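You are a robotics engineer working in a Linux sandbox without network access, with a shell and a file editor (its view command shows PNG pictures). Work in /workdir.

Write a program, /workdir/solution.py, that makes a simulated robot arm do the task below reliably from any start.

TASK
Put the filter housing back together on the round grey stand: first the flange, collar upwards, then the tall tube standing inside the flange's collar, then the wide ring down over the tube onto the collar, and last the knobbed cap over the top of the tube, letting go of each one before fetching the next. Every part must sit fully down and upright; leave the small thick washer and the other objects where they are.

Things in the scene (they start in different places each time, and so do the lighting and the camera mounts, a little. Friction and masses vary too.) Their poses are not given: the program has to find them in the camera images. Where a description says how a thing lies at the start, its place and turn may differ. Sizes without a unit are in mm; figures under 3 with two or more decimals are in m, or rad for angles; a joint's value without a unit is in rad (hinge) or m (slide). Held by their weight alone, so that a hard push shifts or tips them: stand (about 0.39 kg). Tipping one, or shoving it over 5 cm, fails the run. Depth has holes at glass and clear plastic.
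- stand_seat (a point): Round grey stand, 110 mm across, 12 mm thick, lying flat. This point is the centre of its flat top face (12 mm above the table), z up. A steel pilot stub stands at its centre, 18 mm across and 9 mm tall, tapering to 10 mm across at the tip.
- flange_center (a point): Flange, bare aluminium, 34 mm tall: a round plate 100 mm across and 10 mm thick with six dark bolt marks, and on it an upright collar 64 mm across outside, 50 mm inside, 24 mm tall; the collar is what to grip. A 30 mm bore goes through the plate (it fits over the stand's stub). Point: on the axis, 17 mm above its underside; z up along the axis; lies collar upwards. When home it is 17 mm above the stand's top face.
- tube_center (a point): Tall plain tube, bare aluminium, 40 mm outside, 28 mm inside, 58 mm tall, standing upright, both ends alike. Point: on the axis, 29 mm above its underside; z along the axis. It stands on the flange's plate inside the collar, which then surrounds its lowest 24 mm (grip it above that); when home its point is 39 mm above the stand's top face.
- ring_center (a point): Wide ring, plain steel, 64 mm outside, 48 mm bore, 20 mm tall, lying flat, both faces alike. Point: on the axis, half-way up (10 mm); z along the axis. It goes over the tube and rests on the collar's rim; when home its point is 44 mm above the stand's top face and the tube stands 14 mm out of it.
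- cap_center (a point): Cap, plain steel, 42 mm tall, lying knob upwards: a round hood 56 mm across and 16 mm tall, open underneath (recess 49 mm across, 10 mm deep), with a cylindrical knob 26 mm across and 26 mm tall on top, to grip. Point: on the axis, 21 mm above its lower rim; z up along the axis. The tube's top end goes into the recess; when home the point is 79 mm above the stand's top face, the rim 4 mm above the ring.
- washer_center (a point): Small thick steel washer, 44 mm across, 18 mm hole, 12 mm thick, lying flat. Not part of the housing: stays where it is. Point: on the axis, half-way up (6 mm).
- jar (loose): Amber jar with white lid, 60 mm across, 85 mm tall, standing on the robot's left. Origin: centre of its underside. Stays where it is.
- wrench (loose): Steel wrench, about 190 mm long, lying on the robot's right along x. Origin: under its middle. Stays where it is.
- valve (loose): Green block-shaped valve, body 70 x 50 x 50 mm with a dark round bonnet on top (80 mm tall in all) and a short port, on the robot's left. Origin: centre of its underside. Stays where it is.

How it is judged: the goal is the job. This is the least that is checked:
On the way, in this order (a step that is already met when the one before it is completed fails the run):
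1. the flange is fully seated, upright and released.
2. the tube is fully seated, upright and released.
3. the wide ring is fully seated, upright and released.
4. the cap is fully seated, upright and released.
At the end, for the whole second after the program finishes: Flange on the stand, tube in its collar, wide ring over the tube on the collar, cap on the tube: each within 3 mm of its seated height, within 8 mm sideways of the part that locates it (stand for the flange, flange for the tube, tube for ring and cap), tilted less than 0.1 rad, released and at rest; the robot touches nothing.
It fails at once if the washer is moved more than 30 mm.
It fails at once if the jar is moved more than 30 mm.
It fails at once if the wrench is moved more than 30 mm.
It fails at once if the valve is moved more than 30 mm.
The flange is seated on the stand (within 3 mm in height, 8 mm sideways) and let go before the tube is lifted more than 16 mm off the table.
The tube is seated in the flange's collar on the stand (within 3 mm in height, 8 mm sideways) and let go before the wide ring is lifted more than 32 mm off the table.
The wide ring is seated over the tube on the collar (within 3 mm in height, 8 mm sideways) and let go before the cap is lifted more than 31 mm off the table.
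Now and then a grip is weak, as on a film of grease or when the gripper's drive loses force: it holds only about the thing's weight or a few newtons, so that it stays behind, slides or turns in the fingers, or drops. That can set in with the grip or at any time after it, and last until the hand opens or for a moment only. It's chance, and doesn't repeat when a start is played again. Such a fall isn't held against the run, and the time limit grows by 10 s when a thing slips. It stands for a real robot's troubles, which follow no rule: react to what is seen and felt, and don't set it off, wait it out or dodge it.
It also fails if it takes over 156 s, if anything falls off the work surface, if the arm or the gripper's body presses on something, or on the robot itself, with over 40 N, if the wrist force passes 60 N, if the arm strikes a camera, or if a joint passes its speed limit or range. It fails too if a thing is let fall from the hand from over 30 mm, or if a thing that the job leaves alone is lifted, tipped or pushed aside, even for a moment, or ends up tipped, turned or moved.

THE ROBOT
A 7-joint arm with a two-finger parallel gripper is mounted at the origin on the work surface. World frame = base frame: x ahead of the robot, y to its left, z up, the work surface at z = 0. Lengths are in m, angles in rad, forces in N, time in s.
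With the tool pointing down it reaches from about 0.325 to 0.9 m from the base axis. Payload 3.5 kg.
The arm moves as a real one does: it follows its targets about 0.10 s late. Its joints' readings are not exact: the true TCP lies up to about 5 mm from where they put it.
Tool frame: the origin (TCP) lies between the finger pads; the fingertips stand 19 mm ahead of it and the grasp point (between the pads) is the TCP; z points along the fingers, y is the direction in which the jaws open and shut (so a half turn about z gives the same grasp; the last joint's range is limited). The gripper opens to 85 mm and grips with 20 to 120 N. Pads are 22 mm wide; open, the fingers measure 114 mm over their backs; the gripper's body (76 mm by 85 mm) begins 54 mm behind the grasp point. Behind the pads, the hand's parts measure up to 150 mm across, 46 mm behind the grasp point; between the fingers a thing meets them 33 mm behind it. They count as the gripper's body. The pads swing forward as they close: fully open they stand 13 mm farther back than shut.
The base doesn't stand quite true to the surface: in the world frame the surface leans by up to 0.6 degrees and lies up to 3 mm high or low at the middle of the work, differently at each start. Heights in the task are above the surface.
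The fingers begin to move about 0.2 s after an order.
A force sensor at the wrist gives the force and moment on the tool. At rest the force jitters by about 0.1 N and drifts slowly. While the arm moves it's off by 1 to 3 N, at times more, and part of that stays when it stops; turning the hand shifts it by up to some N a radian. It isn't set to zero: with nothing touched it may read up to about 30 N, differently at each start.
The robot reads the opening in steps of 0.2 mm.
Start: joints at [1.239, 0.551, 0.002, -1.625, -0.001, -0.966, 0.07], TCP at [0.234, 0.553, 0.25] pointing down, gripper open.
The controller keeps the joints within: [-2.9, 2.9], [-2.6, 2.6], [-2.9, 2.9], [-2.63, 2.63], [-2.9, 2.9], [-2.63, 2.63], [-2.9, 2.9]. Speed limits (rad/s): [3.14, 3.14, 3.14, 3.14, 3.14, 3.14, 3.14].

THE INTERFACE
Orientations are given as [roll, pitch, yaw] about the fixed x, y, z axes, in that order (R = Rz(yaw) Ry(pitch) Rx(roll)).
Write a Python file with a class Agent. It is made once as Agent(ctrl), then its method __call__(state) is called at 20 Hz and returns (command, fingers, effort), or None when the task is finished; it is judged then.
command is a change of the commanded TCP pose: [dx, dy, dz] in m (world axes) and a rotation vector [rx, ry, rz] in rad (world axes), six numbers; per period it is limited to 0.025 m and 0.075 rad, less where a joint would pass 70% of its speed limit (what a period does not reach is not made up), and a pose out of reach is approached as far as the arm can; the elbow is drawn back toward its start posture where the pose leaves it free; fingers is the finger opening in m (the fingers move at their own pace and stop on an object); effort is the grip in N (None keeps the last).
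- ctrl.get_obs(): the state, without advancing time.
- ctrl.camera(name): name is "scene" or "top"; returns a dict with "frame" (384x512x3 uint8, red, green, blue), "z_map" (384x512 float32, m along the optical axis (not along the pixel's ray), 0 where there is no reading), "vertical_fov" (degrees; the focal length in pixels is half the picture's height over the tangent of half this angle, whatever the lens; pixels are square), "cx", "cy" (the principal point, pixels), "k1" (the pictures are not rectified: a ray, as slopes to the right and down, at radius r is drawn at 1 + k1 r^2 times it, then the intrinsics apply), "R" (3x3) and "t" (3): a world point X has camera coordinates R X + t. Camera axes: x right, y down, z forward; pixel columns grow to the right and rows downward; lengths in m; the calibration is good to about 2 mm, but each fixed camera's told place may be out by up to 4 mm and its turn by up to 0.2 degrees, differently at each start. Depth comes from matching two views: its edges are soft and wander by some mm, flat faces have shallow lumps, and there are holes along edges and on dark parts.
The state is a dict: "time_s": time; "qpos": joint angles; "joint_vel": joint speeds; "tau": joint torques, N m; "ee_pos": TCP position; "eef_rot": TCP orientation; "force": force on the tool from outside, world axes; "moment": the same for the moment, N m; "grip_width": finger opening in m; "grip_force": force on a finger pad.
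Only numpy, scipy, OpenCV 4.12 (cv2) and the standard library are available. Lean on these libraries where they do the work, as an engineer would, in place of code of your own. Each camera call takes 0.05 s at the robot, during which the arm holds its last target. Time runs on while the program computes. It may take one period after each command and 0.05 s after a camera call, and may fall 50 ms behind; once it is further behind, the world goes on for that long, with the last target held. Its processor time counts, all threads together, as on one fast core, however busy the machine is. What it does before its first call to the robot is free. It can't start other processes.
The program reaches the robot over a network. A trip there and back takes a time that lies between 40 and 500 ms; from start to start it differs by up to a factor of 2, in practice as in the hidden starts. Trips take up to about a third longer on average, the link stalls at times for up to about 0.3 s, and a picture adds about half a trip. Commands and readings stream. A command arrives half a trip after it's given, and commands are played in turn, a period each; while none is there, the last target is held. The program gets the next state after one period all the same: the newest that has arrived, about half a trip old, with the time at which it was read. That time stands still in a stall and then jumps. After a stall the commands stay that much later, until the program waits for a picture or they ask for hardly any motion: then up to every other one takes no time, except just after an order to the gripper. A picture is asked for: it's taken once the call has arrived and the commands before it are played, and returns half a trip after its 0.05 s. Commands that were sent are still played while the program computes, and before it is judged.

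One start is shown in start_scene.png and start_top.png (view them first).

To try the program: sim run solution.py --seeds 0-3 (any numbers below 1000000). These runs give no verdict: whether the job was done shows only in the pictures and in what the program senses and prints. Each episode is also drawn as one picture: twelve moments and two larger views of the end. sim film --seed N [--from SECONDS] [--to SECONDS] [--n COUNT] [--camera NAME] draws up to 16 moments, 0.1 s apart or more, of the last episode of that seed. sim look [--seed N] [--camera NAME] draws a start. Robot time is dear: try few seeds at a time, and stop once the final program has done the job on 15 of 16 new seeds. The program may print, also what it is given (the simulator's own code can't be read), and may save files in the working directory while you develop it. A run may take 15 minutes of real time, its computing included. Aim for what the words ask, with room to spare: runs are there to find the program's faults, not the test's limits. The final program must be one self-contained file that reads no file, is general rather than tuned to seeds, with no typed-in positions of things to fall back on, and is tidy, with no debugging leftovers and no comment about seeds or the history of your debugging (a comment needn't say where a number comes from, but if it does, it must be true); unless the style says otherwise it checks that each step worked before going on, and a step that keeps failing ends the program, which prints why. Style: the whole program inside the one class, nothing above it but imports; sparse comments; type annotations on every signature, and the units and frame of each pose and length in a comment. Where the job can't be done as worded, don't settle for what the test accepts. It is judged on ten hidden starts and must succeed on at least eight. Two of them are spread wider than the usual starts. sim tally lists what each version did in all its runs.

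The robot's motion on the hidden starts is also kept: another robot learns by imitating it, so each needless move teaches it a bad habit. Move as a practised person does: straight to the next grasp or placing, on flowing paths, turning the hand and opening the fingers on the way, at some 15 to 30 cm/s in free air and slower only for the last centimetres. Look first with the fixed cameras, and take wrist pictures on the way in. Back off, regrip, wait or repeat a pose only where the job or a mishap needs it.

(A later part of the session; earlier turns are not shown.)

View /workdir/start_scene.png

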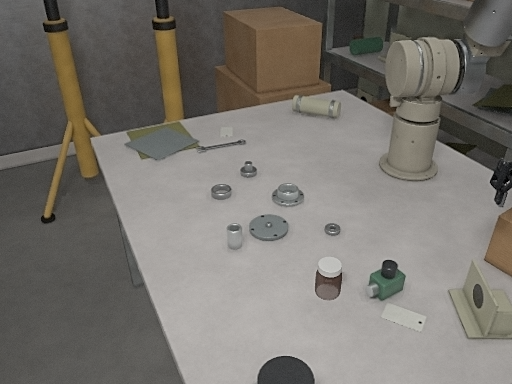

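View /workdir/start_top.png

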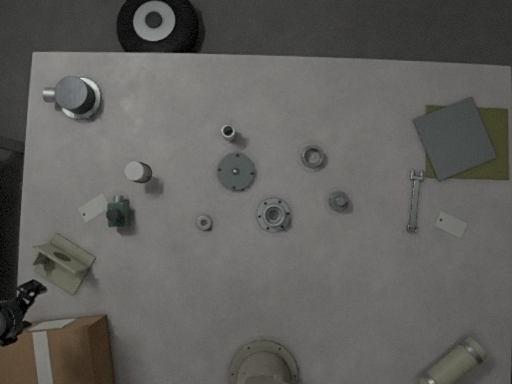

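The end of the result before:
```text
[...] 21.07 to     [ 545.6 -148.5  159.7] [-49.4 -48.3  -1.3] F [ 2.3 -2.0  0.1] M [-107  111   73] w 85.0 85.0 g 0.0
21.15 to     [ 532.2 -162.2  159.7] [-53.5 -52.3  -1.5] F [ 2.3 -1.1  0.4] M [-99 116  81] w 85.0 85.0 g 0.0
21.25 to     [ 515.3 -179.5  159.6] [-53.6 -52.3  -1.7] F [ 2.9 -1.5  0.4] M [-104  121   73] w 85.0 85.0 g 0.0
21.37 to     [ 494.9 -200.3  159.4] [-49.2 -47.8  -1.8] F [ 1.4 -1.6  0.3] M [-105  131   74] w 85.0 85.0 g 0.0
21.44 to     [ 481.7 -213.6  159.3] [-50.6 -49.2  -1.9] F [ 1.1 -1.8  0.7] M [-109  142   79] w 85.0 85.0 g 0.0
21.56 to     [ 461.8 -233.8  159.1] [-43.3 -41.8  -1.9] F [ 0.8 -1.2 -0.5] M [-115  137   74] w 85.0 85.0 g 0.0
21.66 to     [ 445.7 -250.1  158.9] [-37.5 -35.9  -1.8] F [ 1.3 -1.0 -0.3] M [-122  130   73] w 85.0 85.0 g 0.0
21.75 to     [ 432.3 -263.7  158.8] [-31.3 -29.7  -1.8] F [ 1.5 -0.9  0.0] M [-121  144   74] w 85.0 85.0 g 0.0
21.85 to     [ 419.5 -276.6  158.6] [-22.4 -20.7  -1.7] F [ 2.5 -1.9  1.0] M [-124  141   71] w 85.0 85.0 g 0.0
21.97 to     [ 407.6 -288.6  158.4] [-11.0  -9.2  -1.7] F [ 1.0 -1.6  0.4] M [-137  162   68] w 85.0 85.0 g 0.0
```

View /workdir/pics/film_17_0.png

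```bash
cd /workdir; cat > pics.py <<'E'
import pickle,sys,numpy as np,cv2
P=pickle.load(open('logs/exp1.pkl','rb'))[1]
ims=[np.vstack([cv2.resize(c['frame'][60:300,130:410,::-1],None,fx=1.4,fy=1.4) for c in p]) for p in P]
cv2.imwrite('a.png',np.vstack([np.hstack(ims[:5]),np.hstack(ims[5:10])]))
E
python3 pics.py; python3 - <<'E'
import pickle,numpy as np
np.set_printoptions(precision=1,suppress=True,linewidth=200,floatmode='fixed',sign=' ')
L=pickle.load(open('/workdir/logs/exp1.pkl','rb'))[0]
for i,s in enumerate(L):
    if s['tag']=='close' and L[i-1]['tag']!='close':
        print()
        for s in L[i+5:i+22]:print('%.2f'%s['time_s'],s['ee_pos']*1e3,s['eef_rot']*1e3,s['force']-L[i]['force'],(s['moment']-L[i]['moment'])*1e3,'%.1f %.1f'%(s['grip_width']*1e3,s['grip_force']))
E
```

View /workdir/a.png

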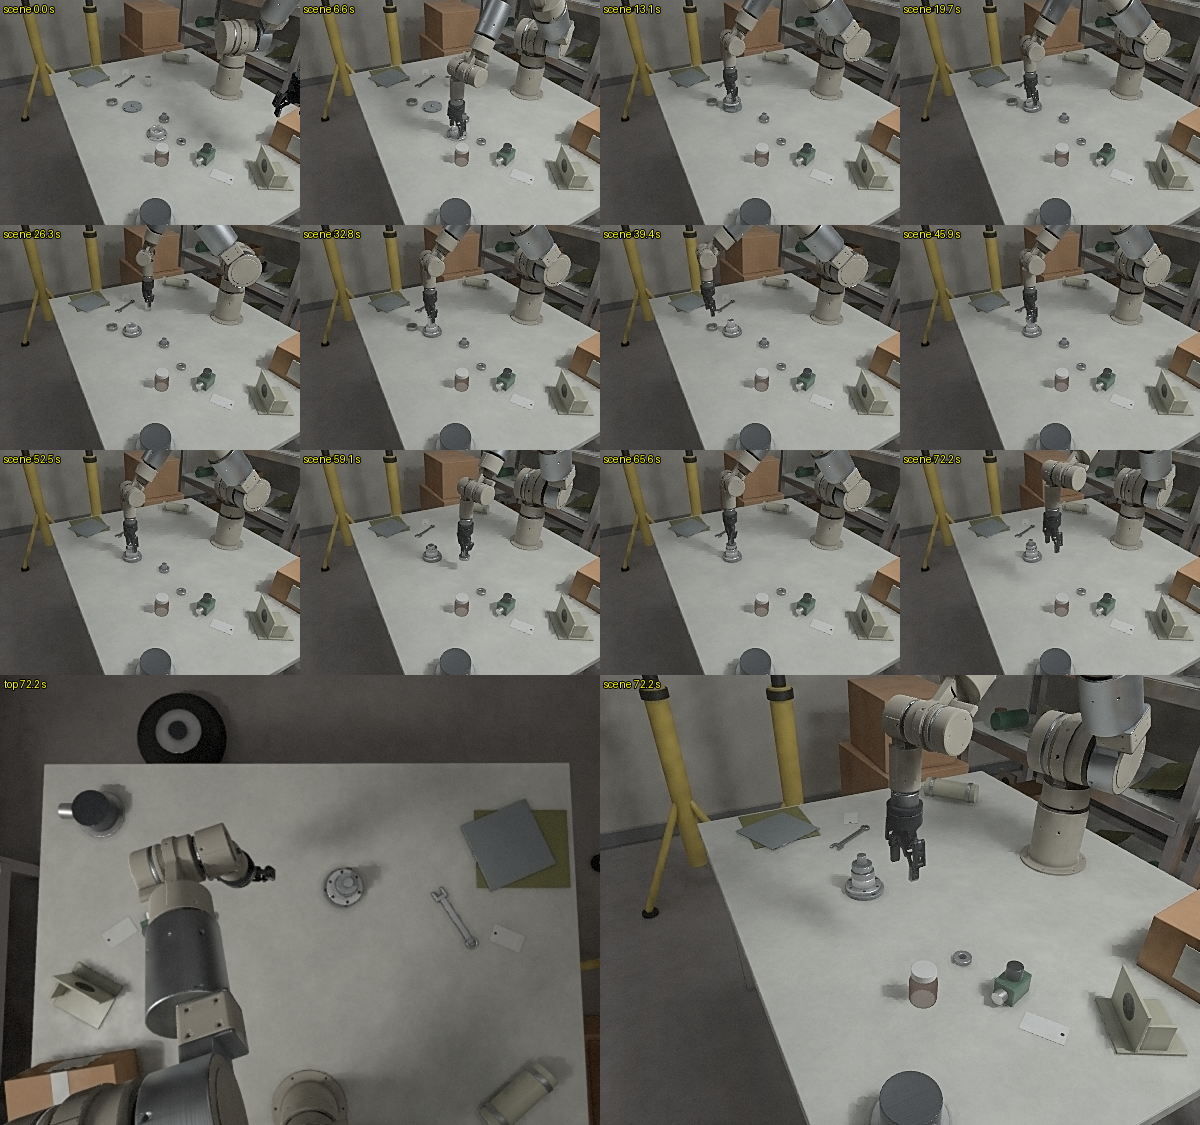

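```text

7.18 [ 583.7  174.9   30.2] [3139.8   -0.2   -0.6] [-0.1  0.0 -0.1] [ 1.1  2.8  1.2] 85.0 0.0
7.23 [ 583.7  174.9   30.2] [3139.8   -0.2   -0.6] [-0.0 -0.0 -0.1] [ 1.7  3.4  3.7] 85.0 0.0
7.28 [ 583.7  174.9   30.2] [3139.8   -0.2   -0.6] [ 0.0  0.0 -0.1] [ 2.1  3.6  1.2] 85.0 0.0
7.32 [ 583.7  174.9   30.2] [3139.8   -0.2   -0.6] [-0.0 -0.1 -0.2] [ 1.1 -0.2  1.4] 81.6 0.0
7.39 [ 583.7  175.0   30.2] [3140.0   -0.3   -1.1] [-0.8  2.0  4.7] [833.1 129.7 -22.8] 71.6 2.3
7.42 [ 583.8  175.1   30.3] [3140.1   -0.6   -0.6] [-0.0  0.7  1.5] [290.0  11.8  -5.6] 67.0 0.8
7.49 [ 584.6  175.2   31.0] [3140.5   -2.8   -0.3] [ 2.0  0.7 -1.7] [  92.2 -241.6    2.3] 63.0 33.9
7.54 [ 584.5  175.1   30.8] [3140.2   -1.8   -0.4] [-0.9 -0.2  2.3] [-34.9 210.8  -1.4] 63.0 34.2
7.57 [ 584.5  175.1   30.8] [3140.3   -2.2   -0.5] [ 1.1  0.6  1.6] [ 135.8 -157.0   -0.1] 63.0 34.2
7.61 [ 584.4  175.0   30.8] [3140.1   -1.7   -0.5] [-0.0  0.3  5.4] [116.7  69.9  -0.3] 63.0 34.5
7.68 [ 584.4  175.0   30.8] [3140.1   -1.7   -0.5] [ 0.3  0.5  6.2] [176.5 -23.6  -9.5] 63.0 34.6
7.73 [ 584.4  175.0   30.8] [3140.1   -1.7   -0.5] [ 0.6  0.7  5.9] [198.6 -56.4  -5.5] 63.0 34.6
7.79 [ 584.4  175.0   30.8] [3140.1   -1.7   -0.5] [ 0.5  0.7  5.9] [196.0 -36.2  -3.9] 63.0 34.6
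7.84 [ 584.4  175.0   30.8] [3140.1   -1.7   -0.5] [ 0.5  0.7  6.0] [196.9 -34.5  -2.4] 63.0 34.6
7.88 [ 584.4  175.0   30.8] [3140.1   -1.7   -0.5] [ 0.4  0.5  6.0] [192.4 -34.1  -4.0] 63.0 34.6
7.92 [ 584.4  175.0   30.8] [3140.1   -1.7   -0.5] [ 0.4  0.8  6.1] [199.8 -38.0  -5.3] 63.0 34.6
7.96 [ 584.4  175.0   30.8] [3140.1   -1.7   -0.5] [ 0.4  0.7  6.0] [206.2 -31.0  -7.9] 63.0 34.6

24.46 [ 397.8 -298.4   47.2] [3139.6   -0.8   -0.6] [ 0.0 -0.2  0.2] [-8.2 -2.3 -8.4] 85.0 0.0
24.50 [ 397.8 -298.4   47.2] [3139.5   -0.8   -0.6] [ 0.0 -0.2  0.1] [-2.6  1.2  7.8] 85.0 0.0
24.50 [ 397.8 -298.4   47.2] [3139.5   -0.8   -0.6] [ 0.0 -0.2  0.1] [-2.6  1.2  7.8] 85.0 0.0
24.59 [ 397.9 -298.4   47.2] [3139.4   -0.9   -0.6] [ 0.2 -0.1  0.3] [-2.0 -4.0 -0.9] 85.0 0.0
24.66 [ 397.8 -298.4   47.1] [3139.5   -0.7   -0.6] [ 0.0  0.1  0.2] [ 3.9  0.3  1.3] 85.0 0.0
24.71 [ 397.8 -298.4   47.1] [3139.6   -0.6   -0.6] [-0.0 -0.1  0.2] [-4.1 -0.8  1.6] 85.0 0.0
24.77 [ 397.7 -298.3   47.1] [3139.6   -0.5   -0.6] [-0.1 -0.1  0.0] [-0.8 11.4  4.2] 84.4 0.0
24.82 [ 397.7 -298.3   47.1] [3139.6   -0.4   -0.6] [-0.1 -0.1  0.2] [-5.0 -1.4  4.8] 78.3 0.0
24.85 [ 397.7 -298.3   47.1] [3139.7   -0.4   -0.6] [-0.0 -0.1  0.1] [-1.4  3.7  1.0] 73.9 0.0
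24.89 [ 397.7 -298.3   47.1] [3139.7   -0.3   -0.6] [ 0.0 -0.0  0.2] [-0.7 -4.1  9.4] 68.2 0.0
24.95 [ 397.7 -298.3   47.1] [3139.7   -0.3   -0.6] [ 0.1 -0.1  0.1] [ 2.0  3.9  1.0] 59.8 0.0
25.00 [ 397.7 -298.3   47.1] [3139.7   -0.3   -0.6] [-0.1 -0.0  0.2] [-6.2  1.0  5.1] 52.3 0.0
25.06 [ 397.7 -298.3   47.1] [3139.9   -0.2   -0.7] [ 1.3  1.1  2.9] [ 506.6 -140.3    2.8] 43.5 1.5
25.12 [ 398.1 -298.6   47.5] [3138.9   -1.3   -0.4] [ 2.1 -1.6 -1.0] [-154.7 -231.5    4.4] 39.2 30.5
25.16 [ 397.9 -298.5   47.3] [3139.4   -0.6   -0.5] [  1.5   0.3  12.4] [ 190.5 -311.8    4.5] 39.2 31.7
25.21 [ 397.9 -298.5   47.4] [3139.4   -0.7   -0.6] [ 0.4 -0.2  2.0] [  3.7 -63.4  -6.5] 39.2 30.7
25.23 [ 397.9 -298.5   47.4] [3139.4   -0.7   -0.6] [ 0.5 -0.1  3.9] [  52.7 -105.3   -5.4] 39.2 30.9

41.15 [ 683.2 -186.6   20.0] [3139.2    0.0   -0.2] [-0.1 -0.1  0.0] [ -6.3 -14.9   3.8] 85.0 0.0
41.18 [ 683.3 -186.5   20.0] [3139.4    0.0   -0.1] [ 0.1 -0.1 -0.1] [-3.7 -5.9 -1.9] 85.0 0.0
41.26 [ 683.3 -186.4   19.9] [3139.6   -0.0   -0.2] [ 0.2 -0.1 -0.2] [ 0.8 -8.7 -3.1] 83.7 0.0
41.32 [ 683.2 -186.6   19.9] [3139.6   -0.0   -0.3] [ 0.2 -0.1 -0.1] [-4.3 -9.2 -4.2] 76.2 0.0
41.35 [ 683.2 -186.7   19.9] [3139.6   -0.1   -0.4] [ 0.2 -0.2 -0.2] [ -6.6 -12.7  -1.6] 71.6 0.0
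41.42 [ 683.3 -186.7   20.2] [3139.6    0.2   -1.2] [-1.5  3.0 18.8] [642.2 305.0 -92.2] 62.8 27.7
41.45 [ 684.3 -186.9   20.7] [3138.9   -2.9   -0.4] [ 3.1 -0.8 -1.3] [ -49.7 -333.7    2.0] 62.6 33.7
41.50 [ 684.0 -186.8   20.4] [3139.2   -1.5   -0.4] [-1.2  0.6  4.9] [212.4 254.4  -2.9] 62.6 34.2
41.57 [ 683.8 -186.9   20.4] [3139.2   -1.6   -0.6] [-0.1  0.4  5.6] [219.9  54.3 -15.8] 62.6 34.3
41.60 [ 683.8 -186.9   20.4] [3139.3   -1.6   -0.6] [-0.1  0.5  5.2] [210.6  53.3 -12.4] 62.6 34.4
41.66 [ 683.9 -186.9   20.4] [3139.3   -1.6   -0.6] [-0.3  0.6  5.5] [201.6  90.2  -6.4] 62.6 34.3
41.71 [ 683.8 -186.9   20.4] [3139.3   -1.6   -0.6] [-0.3  0.4  5.0] [199.0  74.9  -9.2] 62.6 34.3
41.75 [ 683.9 -186.9   20.4] [3139.3   -1.6   -0.6] [-0.4  0.6  5.3] [204.7 101.1  -6.0] 62.6 34.3
41.80 [ 683.9 -186.9   20.4] [3139.3   -1.6   -0.6] [-0.4  0.5  5.5] [211.8 108.5 -11.3] 62.6 34.3
41.86 [ 683.9 -186.9   20.4] [3139.3   -1.6   -0.6] [-0.6  0.6  5.4] [214.6 115.4 -12.9] 62.6 34.3
41.91 [ 683.9 -186.9   20.4] [3139.3   -1.6   -0.6] [-0.5  0.7  5.6] [226.2 125.7  -5.5] 62.6 34.3
41.95 [ 683.9 -186.9   20.4] [3139.3   -1.5   -0.6] [-0.5  0.6  5.6] [222.2 135.9  -2.8] 62.6 34.3

56.77 [ 494.9   89.3   41.7] [3140.1   -0.6   -0.7] [ 0.0  0.0  0.0] [-0.0  1.2 -4.6] 85.0 0.0
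56.83 [ 495.0   89.3   41.6] [3140.0   -0.7   -0.7] [-0.1 -0.0  0.1] [-0.7  7.2 -5.1] 85.0 0.0
56.87 [ 495.0   89.3   41.6] [3140.0   -0.8   -0.6] [-0.0  0.1 -0.1] [-2.3  1.8 -8.0] 85.0 0.0
56.92 [ 495.0   89.3   41.6] [3140.0   -0.8   -0.6] [-0.0  0.2  0.0] [-0.8 -1.6 -8.8] 79.5 0.0
56.97 [ 495.0   89.3   41.6] [3139.9   -0.7   -0.6] [-0.1  0.3  0.1] [  8.9  -0.3 -10.3] 73.9 0.0
57.02 [ 494.9   89.3   41.6] [3139.9   -0.5   -0.6] [-0.1  0.2  0.0] [ 2.5  4.5 -8.6] 67.0 0.0
57.08 [ 494.9   89.3   41.6] [3139.9   -0.5   -0.6] [-0.1  0.2  0.0] [ 4.0 -2.8 -7.1] 58.6 0.0
57.12 [ 494.9   89.3   41.6] [3139.8   -0.4   -0.6] [-0.1  0.1  0.0] [  8.0  -0.4 -11.7] 51.2 0.0
57.17 [ 494.9   89.3   41.6] [3139.8   -0.4   -0.6] [-0.0  0.1 -0.1] [ 5.2 -0.8 -8.7] 44.7 0.0
57.21 [ 494.9   89.3   41.6] [3139.8   -0.3   -0.6] [-0.1  0.1 -0.0] [ 2.0 -4.0 -6.6] 38.2 0.0
57.26 [ 494.9   89.4   41.6] [3140.0   -0.4   -0.8] [-0.5  2.4  2.8] [668.9  42.5  -4.3] 30.4 1.8
57.33 [ 495.2   89.4   41.9] [3140.0   -1.1   -0.5] [ 1.2  0.5 -1.2] [  60.2 -135.3   -5.7] 24.8 29.6
57.38 [ 495.1   89.3   41.8] [3139.8   -0.5   -0.6] [-0.8  0.0  4.0] [ 47.0 159.4  -7.0] 24.8 30.2
57.41 [ 495.1   89.3   41.8] [3139.9   -0.7   -0.6] [ 0.2  0.4  1.4] [114.6 -52.1 -16.7] 24.8 29.9
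57.48 [ 495.1   89.3   41.8] [3139.9   -0.7   -0.7] [ 0.1  0.5  2.6] [128.2 -11.3 -15.1] 24.8 30.0
57.50 [ 495.1   89.3   41.8] [3139.9   -0.7   -0.6] [ 0.1  0.4  2.5] [110.3 -25.8 -10.2] 24.8 30.0
57.58 [ 495.1   89.3   41.8] [3139.8   -0.7   -0.6] [ 0.1  0.5  3.5] [121.1   9.5 -13.3] 24.8 30.0
```

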